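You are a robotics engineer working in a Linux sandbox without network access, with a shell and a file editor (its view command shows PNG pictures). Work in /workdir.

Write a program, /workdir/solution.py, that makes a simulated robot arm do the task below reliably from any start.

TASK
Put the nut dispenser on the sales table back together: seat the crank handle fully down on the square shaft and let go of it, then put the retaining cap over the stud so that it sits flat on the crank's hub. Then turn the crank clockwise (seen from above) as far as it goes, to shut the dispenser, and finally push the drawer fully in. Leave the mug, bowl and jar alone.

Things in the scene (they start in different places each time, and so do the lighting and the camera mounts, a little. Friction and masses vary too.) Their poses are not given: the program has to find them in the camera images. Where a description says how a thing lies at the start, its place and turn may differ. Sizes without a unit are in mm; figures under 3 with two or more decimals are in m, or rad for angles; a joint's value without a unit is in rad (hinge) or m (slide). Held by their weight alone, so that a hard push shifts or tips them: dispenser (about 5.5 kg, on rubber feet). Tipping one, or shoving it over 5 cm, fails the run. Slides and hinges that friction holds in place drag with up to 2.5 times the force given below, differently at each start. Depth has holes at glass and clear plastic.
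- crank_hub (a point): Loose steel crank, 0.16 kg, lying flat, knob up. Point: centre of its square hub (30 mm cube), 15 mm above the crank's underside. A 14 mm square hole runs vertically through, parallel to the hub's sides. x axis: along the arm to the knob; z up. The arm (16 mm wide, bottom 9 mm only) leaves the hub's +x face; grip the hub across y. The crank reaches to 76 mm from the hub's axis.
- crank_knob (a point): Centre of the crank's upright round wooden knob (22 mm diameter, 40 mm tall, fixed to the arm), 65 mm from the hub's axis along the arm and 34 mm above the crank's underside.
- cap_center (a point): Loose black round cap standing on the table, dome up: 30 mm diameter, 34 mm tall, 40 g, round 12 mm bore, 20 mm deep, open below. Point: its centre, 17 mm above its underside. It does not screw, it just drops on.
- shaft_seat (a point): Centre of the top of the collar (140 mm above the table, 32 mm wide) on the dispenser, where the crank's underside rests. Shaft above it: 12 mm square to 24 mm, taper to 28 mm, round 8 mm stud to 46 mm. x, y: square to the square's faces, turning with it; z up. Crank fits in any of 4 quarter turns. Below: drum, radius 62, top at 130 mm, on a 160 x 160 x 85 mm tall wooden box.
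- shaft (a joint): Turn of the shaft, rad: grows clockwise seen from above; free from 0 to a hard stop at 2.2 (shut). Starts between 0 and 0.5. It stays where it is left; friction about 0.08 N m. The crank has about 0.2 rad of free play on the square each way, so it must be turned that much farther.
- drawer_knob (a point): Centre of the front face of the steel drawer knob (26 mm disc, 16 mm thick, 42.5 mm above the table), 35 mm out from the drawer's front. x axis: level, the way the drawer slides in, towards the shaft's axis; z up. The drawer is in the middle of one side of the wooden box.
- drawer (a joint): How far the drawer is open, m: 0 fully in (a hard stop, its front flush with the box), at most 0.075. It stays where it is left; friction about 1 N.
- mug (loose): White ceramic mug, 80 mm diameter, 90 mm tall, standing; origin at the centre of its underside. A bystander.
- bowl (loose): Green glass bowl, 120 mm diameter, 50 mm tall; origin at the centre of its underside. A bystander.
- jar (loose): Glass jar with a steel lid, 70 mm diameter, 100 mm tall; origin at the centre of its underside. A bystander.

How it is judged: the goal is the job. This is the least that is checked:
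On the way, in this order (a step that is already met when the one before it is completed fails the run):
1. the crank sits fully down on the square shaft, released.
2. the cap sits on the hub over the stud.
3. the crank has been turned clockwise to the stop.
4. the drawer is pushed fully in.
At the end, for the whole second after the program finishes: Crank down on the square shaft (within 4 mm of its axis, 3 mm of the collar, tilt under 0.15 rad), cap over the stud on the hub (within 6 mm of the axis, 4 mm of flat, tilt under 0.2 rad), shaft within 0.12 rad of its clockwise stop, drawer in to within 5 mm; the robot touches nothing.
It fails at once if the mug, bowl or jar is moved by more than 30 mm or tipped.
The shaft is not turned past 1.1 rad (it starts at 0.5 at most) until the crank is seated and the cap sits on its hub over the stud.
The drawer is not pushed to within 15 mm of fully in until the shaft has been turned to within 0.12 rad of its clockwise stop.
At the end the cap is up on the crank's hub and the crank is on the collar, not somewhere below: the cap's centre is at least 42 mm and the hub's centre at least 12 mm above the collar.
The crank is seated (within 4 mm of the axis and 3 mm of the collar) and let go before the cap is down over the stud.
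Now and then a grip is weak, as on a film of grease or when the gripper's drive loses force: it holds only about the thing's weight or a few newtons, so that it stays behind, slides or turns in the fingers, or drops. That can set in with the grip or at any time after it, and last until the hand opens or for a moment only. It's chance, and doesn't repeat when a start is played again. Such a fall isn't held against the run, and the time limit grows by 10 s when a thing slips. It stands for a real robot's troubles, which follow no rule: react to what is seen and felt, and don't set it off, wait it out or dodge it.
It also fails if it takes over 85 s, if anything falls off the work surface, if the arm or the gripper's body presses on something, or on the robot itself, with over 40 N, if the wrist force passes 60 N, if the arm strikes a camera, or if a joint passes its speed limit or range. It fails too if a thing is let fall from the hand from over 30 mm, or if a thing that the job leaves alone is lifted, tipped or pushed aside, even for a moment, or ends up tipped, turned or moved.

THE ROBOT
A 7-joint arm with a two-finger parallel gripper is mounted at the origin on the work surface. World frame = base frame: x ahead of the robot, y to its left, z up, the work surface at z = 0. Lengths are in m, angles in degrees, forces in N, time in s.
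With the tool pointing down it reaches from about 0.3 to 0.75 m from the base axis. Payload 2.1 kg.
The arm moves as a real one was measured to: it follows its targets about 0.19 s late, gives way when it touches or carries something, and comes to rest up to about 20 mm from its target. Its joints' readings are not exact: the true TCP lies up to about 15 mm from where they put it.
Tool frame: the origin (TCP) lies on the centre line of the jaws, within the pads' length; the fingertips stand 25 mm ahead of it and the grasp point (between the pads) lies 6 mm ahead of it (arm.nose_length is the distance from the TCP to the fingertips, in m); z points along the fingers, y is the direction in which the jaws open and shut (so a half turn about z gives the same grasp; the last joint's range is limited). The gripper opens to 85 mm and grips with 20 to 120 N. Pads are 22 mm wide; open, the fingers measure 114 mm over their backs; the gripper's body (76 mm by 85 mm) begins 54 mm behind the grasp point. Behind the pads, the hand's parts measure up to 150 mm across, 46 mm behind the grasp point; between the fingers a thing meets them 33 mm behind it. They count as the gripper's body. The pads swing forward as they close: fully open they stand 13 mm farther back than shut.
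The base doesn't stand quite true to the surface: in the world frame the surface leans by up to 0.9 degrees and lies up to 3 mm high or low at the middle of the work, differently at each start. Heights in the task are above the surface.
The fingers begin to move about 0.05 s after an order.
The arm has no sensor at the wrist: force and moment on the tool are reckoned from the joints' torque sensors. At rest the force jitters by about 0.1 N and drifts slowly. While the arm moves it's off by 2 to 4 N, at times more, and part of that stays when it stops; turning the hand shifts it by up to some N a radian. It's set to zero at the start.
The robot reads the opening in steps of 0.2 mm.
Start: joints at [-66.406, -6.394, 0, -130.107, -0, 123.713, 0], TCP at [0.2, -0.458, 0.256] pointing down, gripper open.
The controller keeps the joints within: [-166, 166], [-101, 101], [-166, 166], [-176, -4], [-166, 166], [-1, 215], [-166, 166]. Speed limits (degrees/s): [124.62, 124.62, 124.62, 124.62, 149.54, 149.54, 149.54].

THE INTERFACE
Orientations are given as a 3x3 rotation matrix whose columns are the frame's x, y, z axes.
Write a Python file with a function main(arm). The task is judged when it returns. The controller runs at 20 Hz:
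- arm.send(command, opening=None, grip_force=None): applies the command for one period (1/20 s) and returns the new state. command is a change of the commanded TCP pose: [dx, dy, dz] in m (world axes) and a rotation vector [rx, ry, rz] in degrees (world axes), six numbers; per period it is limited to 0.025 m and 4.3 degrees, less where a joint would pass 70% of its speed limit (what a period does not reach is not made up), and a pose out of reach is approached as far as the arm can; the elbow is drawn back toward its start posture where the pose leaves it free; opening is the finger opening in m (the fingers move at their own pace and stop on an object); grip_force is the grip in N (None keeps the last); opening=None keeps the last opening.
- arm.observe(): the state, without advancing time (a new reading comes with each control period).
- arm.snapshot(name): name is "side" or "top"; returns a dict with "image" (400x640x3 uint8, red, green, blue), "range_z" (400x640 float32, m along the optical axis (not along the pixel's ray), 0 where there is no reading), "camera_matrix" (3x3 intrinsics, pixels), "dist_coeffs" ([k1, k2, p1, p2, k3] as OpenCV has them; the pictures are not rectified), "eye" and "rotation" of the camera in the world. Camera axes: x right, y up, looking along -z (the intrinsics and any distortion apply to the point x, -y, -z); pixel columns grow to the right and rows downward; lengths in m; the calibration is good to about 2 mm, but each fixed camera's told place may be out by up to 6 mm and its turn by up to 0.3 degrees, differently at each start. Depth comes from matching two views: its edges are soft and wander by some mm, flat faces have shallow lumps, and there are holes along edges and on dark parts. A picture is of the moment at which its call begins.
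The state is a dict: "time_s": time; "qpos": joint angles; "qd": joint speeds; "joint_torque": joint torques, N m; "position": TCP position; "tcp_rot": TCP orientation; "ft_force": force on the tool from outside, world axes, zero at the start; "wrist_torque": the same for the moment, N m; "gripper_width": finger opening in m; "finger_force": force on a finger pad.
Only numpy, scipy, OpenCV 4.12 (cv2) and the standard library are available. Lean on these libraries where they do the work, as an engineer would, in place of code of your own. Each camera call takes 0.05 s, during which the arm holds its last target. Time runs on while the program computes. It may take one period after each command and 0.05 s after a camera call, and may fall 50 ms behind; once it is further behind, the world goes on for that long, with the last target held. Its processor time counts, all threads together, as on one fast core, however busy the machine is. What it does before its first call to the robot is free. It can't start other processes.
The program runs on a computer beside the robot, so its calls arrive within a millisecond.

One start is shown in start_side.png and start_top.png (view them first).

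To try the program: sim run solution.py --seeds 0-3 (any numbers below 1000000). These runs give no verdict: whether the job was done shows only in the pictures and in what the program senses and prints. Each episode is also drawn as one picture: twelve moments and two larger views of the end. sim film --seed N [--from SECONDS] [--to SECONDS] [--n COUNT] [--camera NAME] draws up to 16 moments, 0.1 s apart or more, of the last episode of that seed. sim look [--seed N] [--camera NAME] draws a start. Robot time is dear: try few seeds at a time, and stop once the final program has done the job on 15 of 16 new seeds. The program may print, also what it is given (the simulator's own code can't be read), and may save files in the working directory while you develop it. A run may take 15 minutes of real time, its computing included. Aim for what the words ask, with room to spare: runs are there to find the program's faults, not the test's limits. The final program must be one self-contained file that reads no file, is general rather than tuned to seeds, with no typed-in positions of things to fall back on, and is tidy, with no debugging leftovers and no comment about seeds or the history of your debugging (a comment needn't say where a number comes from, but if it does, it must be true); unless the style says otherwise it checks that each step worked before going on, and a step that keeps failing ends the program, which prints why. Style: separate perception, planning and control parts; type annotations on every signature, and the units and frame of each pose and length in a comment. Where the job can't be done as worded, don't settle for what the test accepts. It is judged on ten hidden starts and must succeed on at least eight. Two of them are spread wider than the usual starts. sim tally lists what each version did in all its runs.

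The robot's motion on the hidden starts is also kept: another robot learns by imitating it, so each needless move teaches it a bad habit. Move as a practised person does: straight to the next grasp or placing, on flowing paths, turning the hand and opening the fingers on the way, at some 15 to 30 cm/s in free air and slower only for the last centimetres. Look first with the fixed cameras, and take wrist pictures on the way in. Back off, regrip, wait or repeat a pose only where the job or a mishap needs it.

```bash
cd /workdir; ls -la; sim --help; nproc; python3 -V
```

View /workdir/start_side.png

View /workdir/start_top.png

```text
total 652
drwxr-xr-x  3 agent agent   4096 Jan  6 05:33 .
drwxr-xr-x 23 root  root    4096 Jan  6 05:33 ..
drwxr-xr-x  2 agent agent   4096 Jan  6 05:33 pics
-rw-r--r--  1 agent agent 331115 Jan  1  1970 start_side.png
-rw-r--r--  1 agent agent 320410 Jan  1  1970 start_top.png
usage: sim [-h] {run,look,film,tally} ...

positional arguments:
  {run,look,film,tally}

options:
  -h, --help            show this help message and exit
4
Python 3.13.15
```

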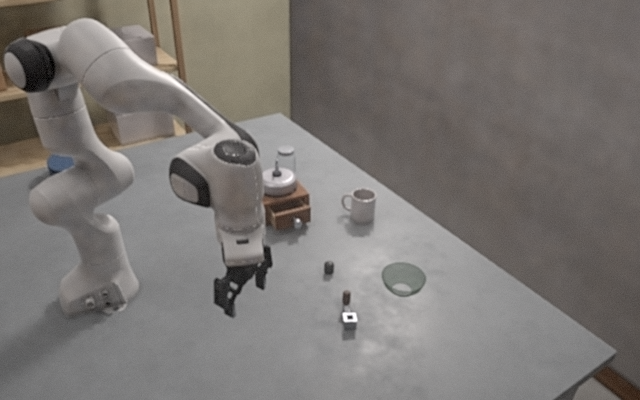

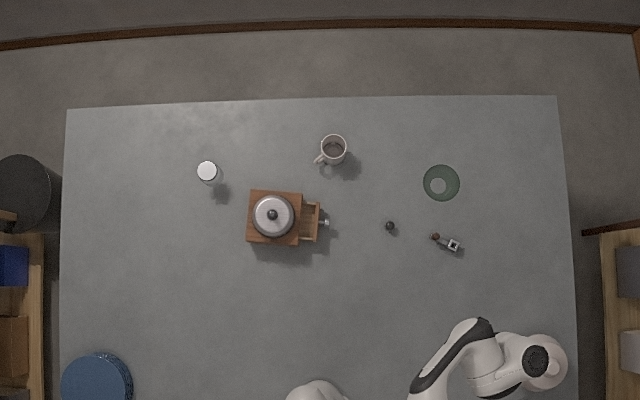

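```bash
cd /workdir; for c in run look film tally; do sim $c --help; done; ls pics; python3 -c "import matplotlib; print(matplotlib.__version__)"; python3 -m pip list 2>/dev/null; sim tally
```

```text
usage: sim run [-h] [--seeds SEEDS] [--film] program

positional arguments:
  program

options:
  -h, --help     show this help message and exit
  --seeds SEEDS
  --film
usage: sim look [-h] [--seed SEED] [--camera CAMERA]

options:
  -h, --help       show this help message and exit
  --seed SEED
  --camera CAMERA
usage: sim film [-h] [--seed SEED] [--from START] [--to STOP] [--n N]
                [--camera CAMERA]

options:
  -h, --help       show this help message and exit
  --seed SEED
  --from START
  --to STOP
  --n N
  --camera CAMERA
usage: sim tally [-h] [program]

positional arguments:
  program

options:
  -h, --help  show this help message and exit
no runs yet
Traceback (most recent call last):
  File "<string>", line 1, in <module>
    import matplotlib; print(matplotlib.__version__)
    ^^^^^^^^^^^^^^^^^
ModuleNotFoundError: No module named 'matplotlib'
```

```bash
cd /workdir; mkdir -p data; cat > grab.py <<'E'
import numpy as np, pickle, os, time
def main(arm):
    d={'state':arm.observe(),'top':[], 'side':[]}
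    for i in range(4):
        for n in ('top','side'): d[n].append(arm.snapshot(n))
    k=len([f for f in os.listdir('data') if f.startswith('s')])
    pickle.dump(d,open(f'data/s{time.time():.3f}.pkl','wb'))
    print(time.time(), [a for a in dir(arm) if not a.startswith('_')], arm.nose_length)
    np.set_printoptions(precision=4,suppress=True)
    print(d['state'])
    for n in ('top','side'): print({k:v for k,v in d[n][0].items() if k not in('image','range_z')})
E
sim run grab.py --seeds 0-1; ls data pics
```

```text
seed 0: ran (1.7 s)
  peaks (forces smoothed over 0.04 s; joint_speed as a share of its limit): {'wrist_N': 0.05, 'joint_speed': 0.0}
  printed:
    1799213622.332728 ['Unreachable', 'nose_length', 'observe', 'send', 'snapshot'] 0.025
    {'time_s': 0.0, 'qpos': array([ -66.406 ,   -5.8106,    0.0003, -130.0587,   -0.0004,  123.7164,
              0.0003]), 'qd': array([-0.1634, -0.0664, -0.1446, -0.0056,  0.0899,  0.3181,  0.0127]), 'joint_torque': array([ -0.1457, -27.5646,  -0.1803,  23.246 ,   0.5751,   2.6822,
            -0.013 ]), 'position': array([ 0.2   , -0.4578,  0.2516]), 'tcp_rot': array([[ 0.4002, -0.9164, -0.0037],
           [-0.9164, -0.4003,  0.0085],
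           [-0.0093,  0.    , -1.    ]]), 'ft_force': array([0., 0., 0.]), 'wrist_torque': array([-0.0018, -0.0012, -0.0028]), 'finger_force': 0.0, 'gripper_width': 0.085306}
    {'camera_matrix': array([[519.7324,   0.    , 313.677 ],
           [  0.    , 519.7324, 203.2036],
           [  0.    ,   0.    ,   1.    ]]), 'dist_coeffs': array([-0.1678,  0.    ,  0.    ,  0.    ,  0.    ]), 'eye': array([ 0.3908, -0.0405,  1.6296]), 'rotation': array([[-0.0073,  0.9892, -0.1466],
           [-0.9999, -0.0083, -0.0063],
           [-0.0074,  0.1466,  0.9892]])}
    {'camera_matrix': array([[505.9197,   0.    , 310.4273],
           [  0.    , 505.9197, 193.9726],
           [  0.    ,   0.    ,   1.    ]]), 'dist_coeffs': array([-0.0628,  0.    ,  0.    ,  0.    ,  0.    ]), 'eye': array([-0.0936, -1.1752,  0.9199]), 'rotation': array([[ 0.8504,  0.2698, -0.4517],
           [-0.5261,  0.4405, -0.7274],
           [ 0.0027,  0.8562,  0.5166]])}
seed 1: ran (1.7 s)
  peaks (forces smoothed over 0.04 s; joint_speed as a share of its limit): {'wrist_N': 0.05, 'joint_speed': 0.0}
  printed:
    1799213622.4126782 ['Unreachable', 'nose_length', 'observe', 'send', 'snapshot'] 0.025
    {'time_s': 0.0, 'qpos': array([ -66.4058,   -5.8111,    0.    , -130.059 ,   -0.0004,  123.7169,
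             -0.0001]), 'qd': array([-0.1455,  0.0088,  0.1713,  0.1549,  0.0975,  0.1353,  0.0679]), 'joint_torque': array([  0.2611, -27.5843,   0.281 ,  23.2913,   0.6357,   2.6986,
            -0.0152]), 'position': array([ 0.2   , -0.4578,  0.2516]), 'tcp_rot': array([[ 0.4002, -0.9164, -0.0037],
           [-0.9164, -0.4003,  0.0085],
           [-0.0093,  0.    , -1.    ]]), 'ft_force': array([0., 0., 0.]), 'wrist_torque': array([ 0.0027, -0.0062,  0.0018]), 'finger_force': 0.0, 'gripper_width': 0.085306}
    {'camera_matrix': array([[519.7324,   0.    , 313.677 ],
           [  0.    , 519.7324, 203.2036],
           [  0.    ,   0.    ,   1.    ]]), 'dist_coeffs': array([-0.1678,  0.    ,  0.    ,  0.    ,  0.    ]), 'eye': array([ 0.3933, -0.0149,  1.6507]), 'rotation': array([[-0.02  ,  0.9898, -0.1409],
           [-0.9998, -0.0204, -0.001 ],
           [-0.0039,  0.1408,  0.99  ]])}
    {'camera_matrix': array([[505.9197,   0.    , 310.4273],
           [  0.    , 505.9197, 193.9726],
           [  0.    ,   0.    ,   1.    ]]), 'dist_coeffs': array([-0.0628,  0.    ,  0.    ,  0.    ,  0.    ]), 'eye': array([-0.0826, -1.1524,  0.9506]), 'rotation': array([[ 0.8393,  0.3154, -0.4428],
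           [-0.5426,  0.4362, -0.7179],
           [-0.0333,  0.8428,  0.5372]])}
2 run
data:
s1799213622.312.pkl
s1799213622.406.pkl

pics:
```

```bash
cd /workdir; sim run grab.py --seeds 2-15 >/dev/null; cd data; i=0; for f in $(ls s17*|sort); do mv $f st$i.pkl; i=$((i+1)); done; ls; cd ..; ls . pics
cat > v.py <<'E'
import pickle,numpy as np,cv2
D=[pickle.load(open(f'data/st{i}.pkl','rb')) for i in range(16)]
for n,sl in (('top',np.s_[70:330,120:540]),('side',np.s_[100:400,150:570])):
    ims=[d[n][0]['image'][sl] for d in D]
    cv2.imwrite(f'm_{n}.png',np.vstack([np.hstack(ims[i*4:i*4+4]) for i in range(4)])[...,::-1])
E
python3 v.py
```

View /workdir/m_top.png

View /workdir/m_side.png

```text
st0.pkl
st1.pkl
st10.pkl
st11.pkl
st12.pkl
st13.pkl
st14.pkl
st15.pkl
st2.pkl
st3.pkl
st4.pkl
st5.pkl
st6.pkl
st7.pkl
st8.pkl
st9.pkl
.:
data
grab.py
pics
start_side.png
start_top.png

pics:
```

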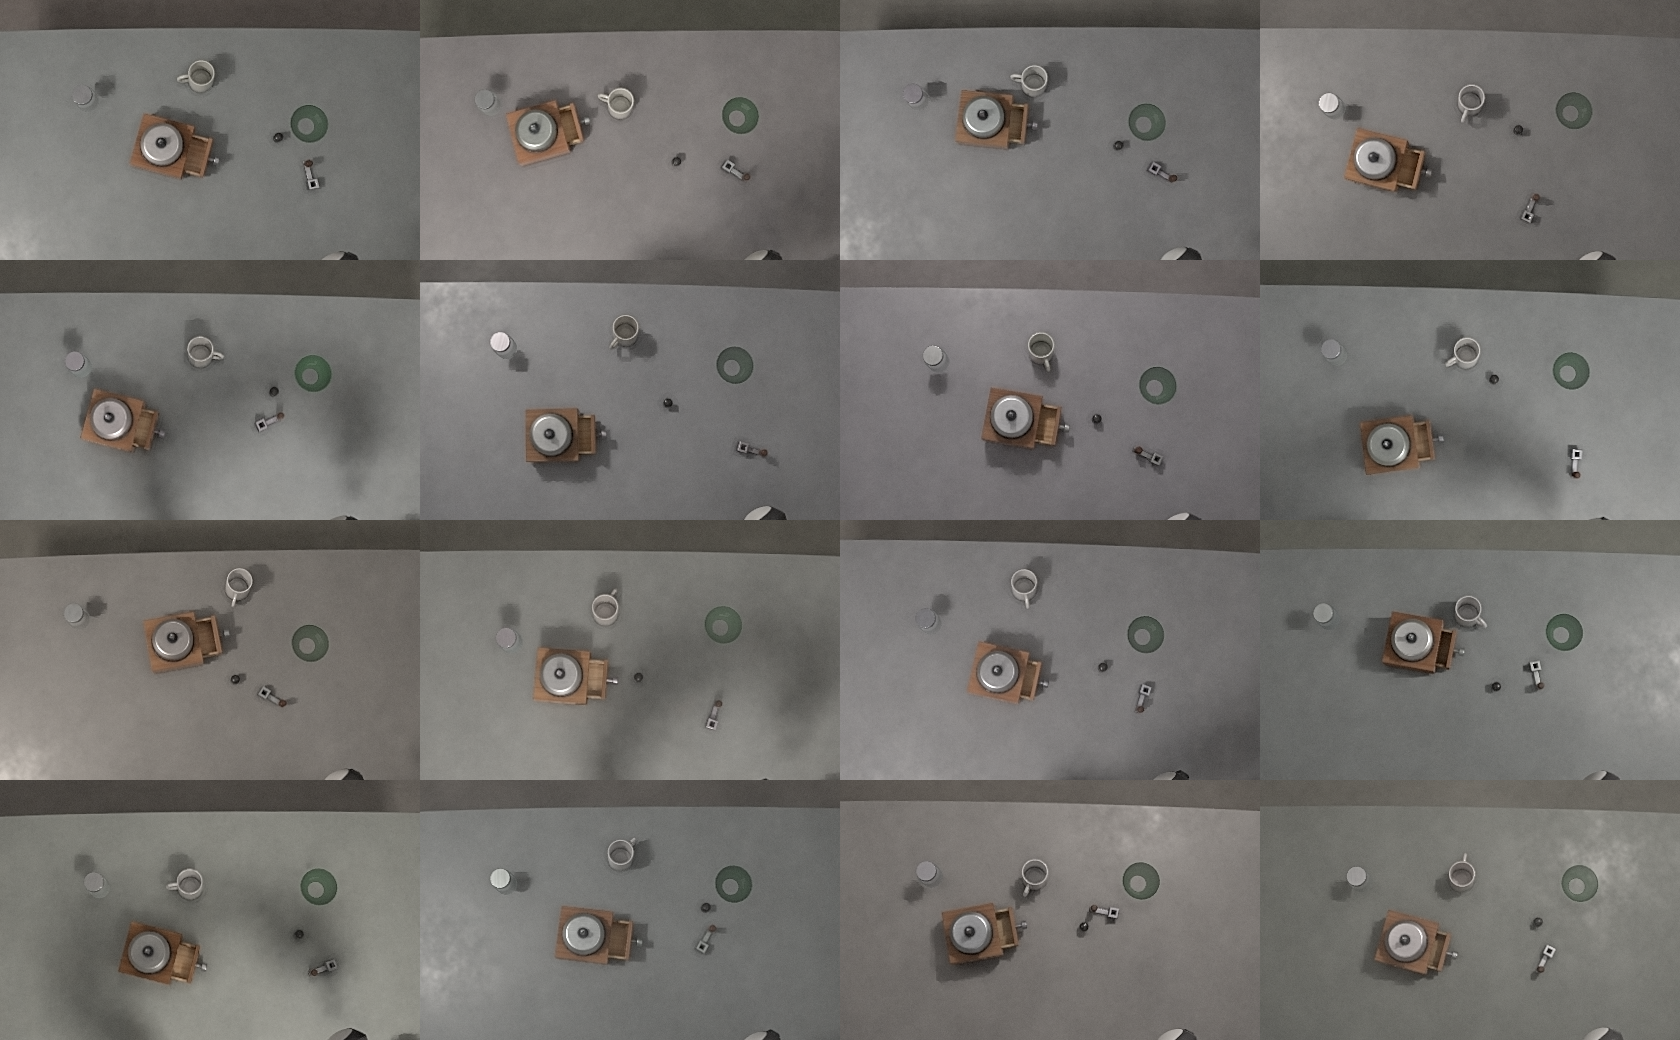

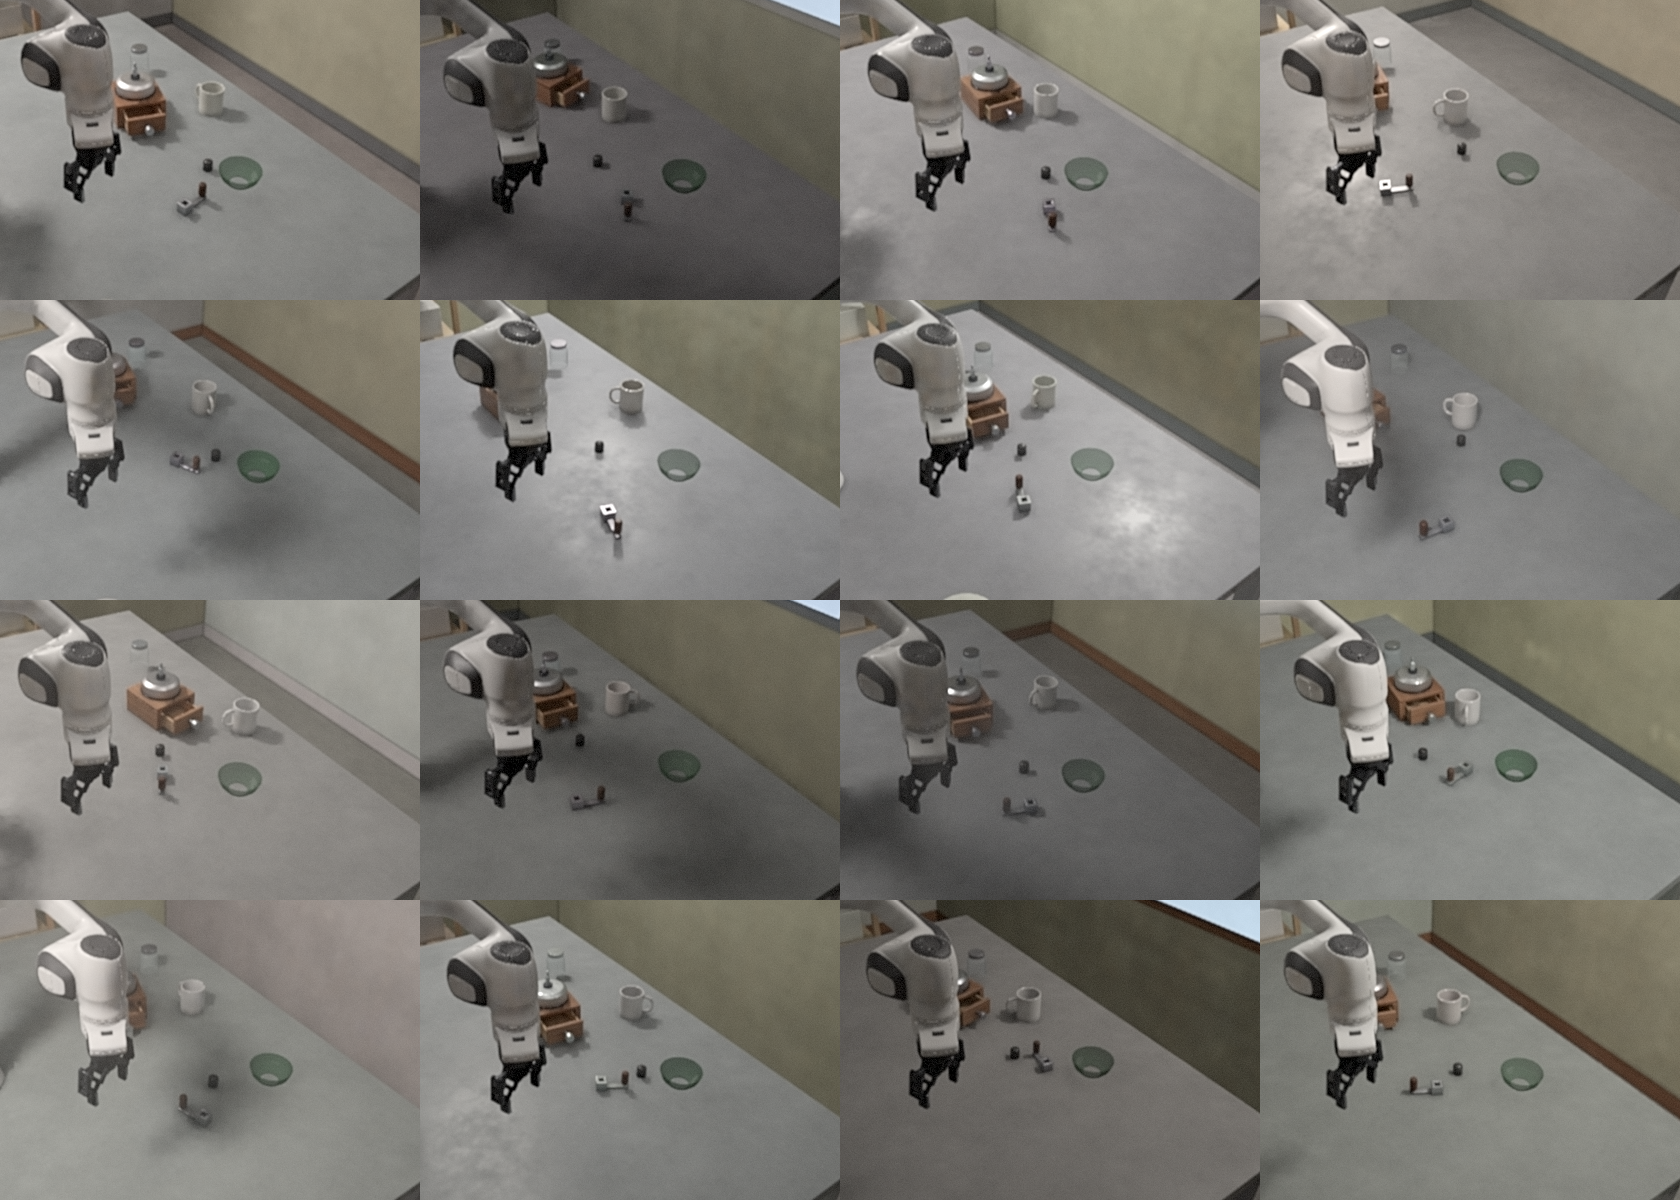

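```bash
cd /workdir; cat > u.py <<'E'
import pickle,numpy as np,cv2
np.set_printoptions(precision=4,suppress=True,linewidth=170)
def load(i): return pickle.load(open(f'data/st{i}.pkl','rb'))
def cloud(s,z=None):
    z=s['range_z'] if z is None else z
    u,v=np.meshgrid(np.arange(640.),np.arange(400.))
    n=cv2.undistortPoints(np.stack([u,v],-1).reshape(-1,1,2),s['camera_matrix'],s['dist_coeffs']).reshape(400,640,2)
    r=np.dstack([n[...,0],-n[...,1],-np.ones((400,640))])@s['rotation'].T
    return s['eye']+r*z[...,None]
def up(a,k): return cv2.resize(a,None,fx=k,fy=k,interpolation=cv2.INTER_NEAREST)
def hm(h,ok,lo=-.01,hi=.2):
    c=cv2.applyColorMap(np.clip((h-lo)/(hi-lo)*255,0,255).astype(np.uint8),cv2.COLORMAP_TURBO); c[~ok]=0; return c
E
cat > v.py <<'E'
from u import *
d=load(0); s=d['top'][0]; P=cloud(s)
sl=np.s_[165:275,240:460]
avg=np.mean([x['image'] for x in d['top']],0).astype(np.uint8)
cv2.imwrite('a.png',np.vstack([up(avg[sl][...,::-1],6),up(hm(P[...,2],s['range_z']>0,-.01,.16)[sl],6)]))
Z=np.array([x['range_z'] for x in d['top']]); print('temporal',np.median(Z[:,280:320,250:400].std(0)), 'spatial',P[280:320,250:400,2].std(),P[280:320,250:400,2].mean())
I=np.array([x['image'] for x in d['top']]).astype(float); print(I[:,280:320,250:400].std(0).mean())
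d=load(8); s=d['side'][0]; P=cloud(s)
sl=np.s_[145:310,260:420]
avg=np.mean([x['image'] for x in d['side']],0).astype(np.uint8)
cv2.imwrite('b.png',np.hstack([up(avg[sl][...,::-1],6),up(hm(P[...,2],s['range_z']>0,-.01,.19)[sl],6)]))
E
python3 v.py
```

View /workdir/a.png

View /workdir/b.png

```text
temporal 0.0030783806 spatial 0.08906740619234423 0.008066081891861336
1.3640350322322865
```

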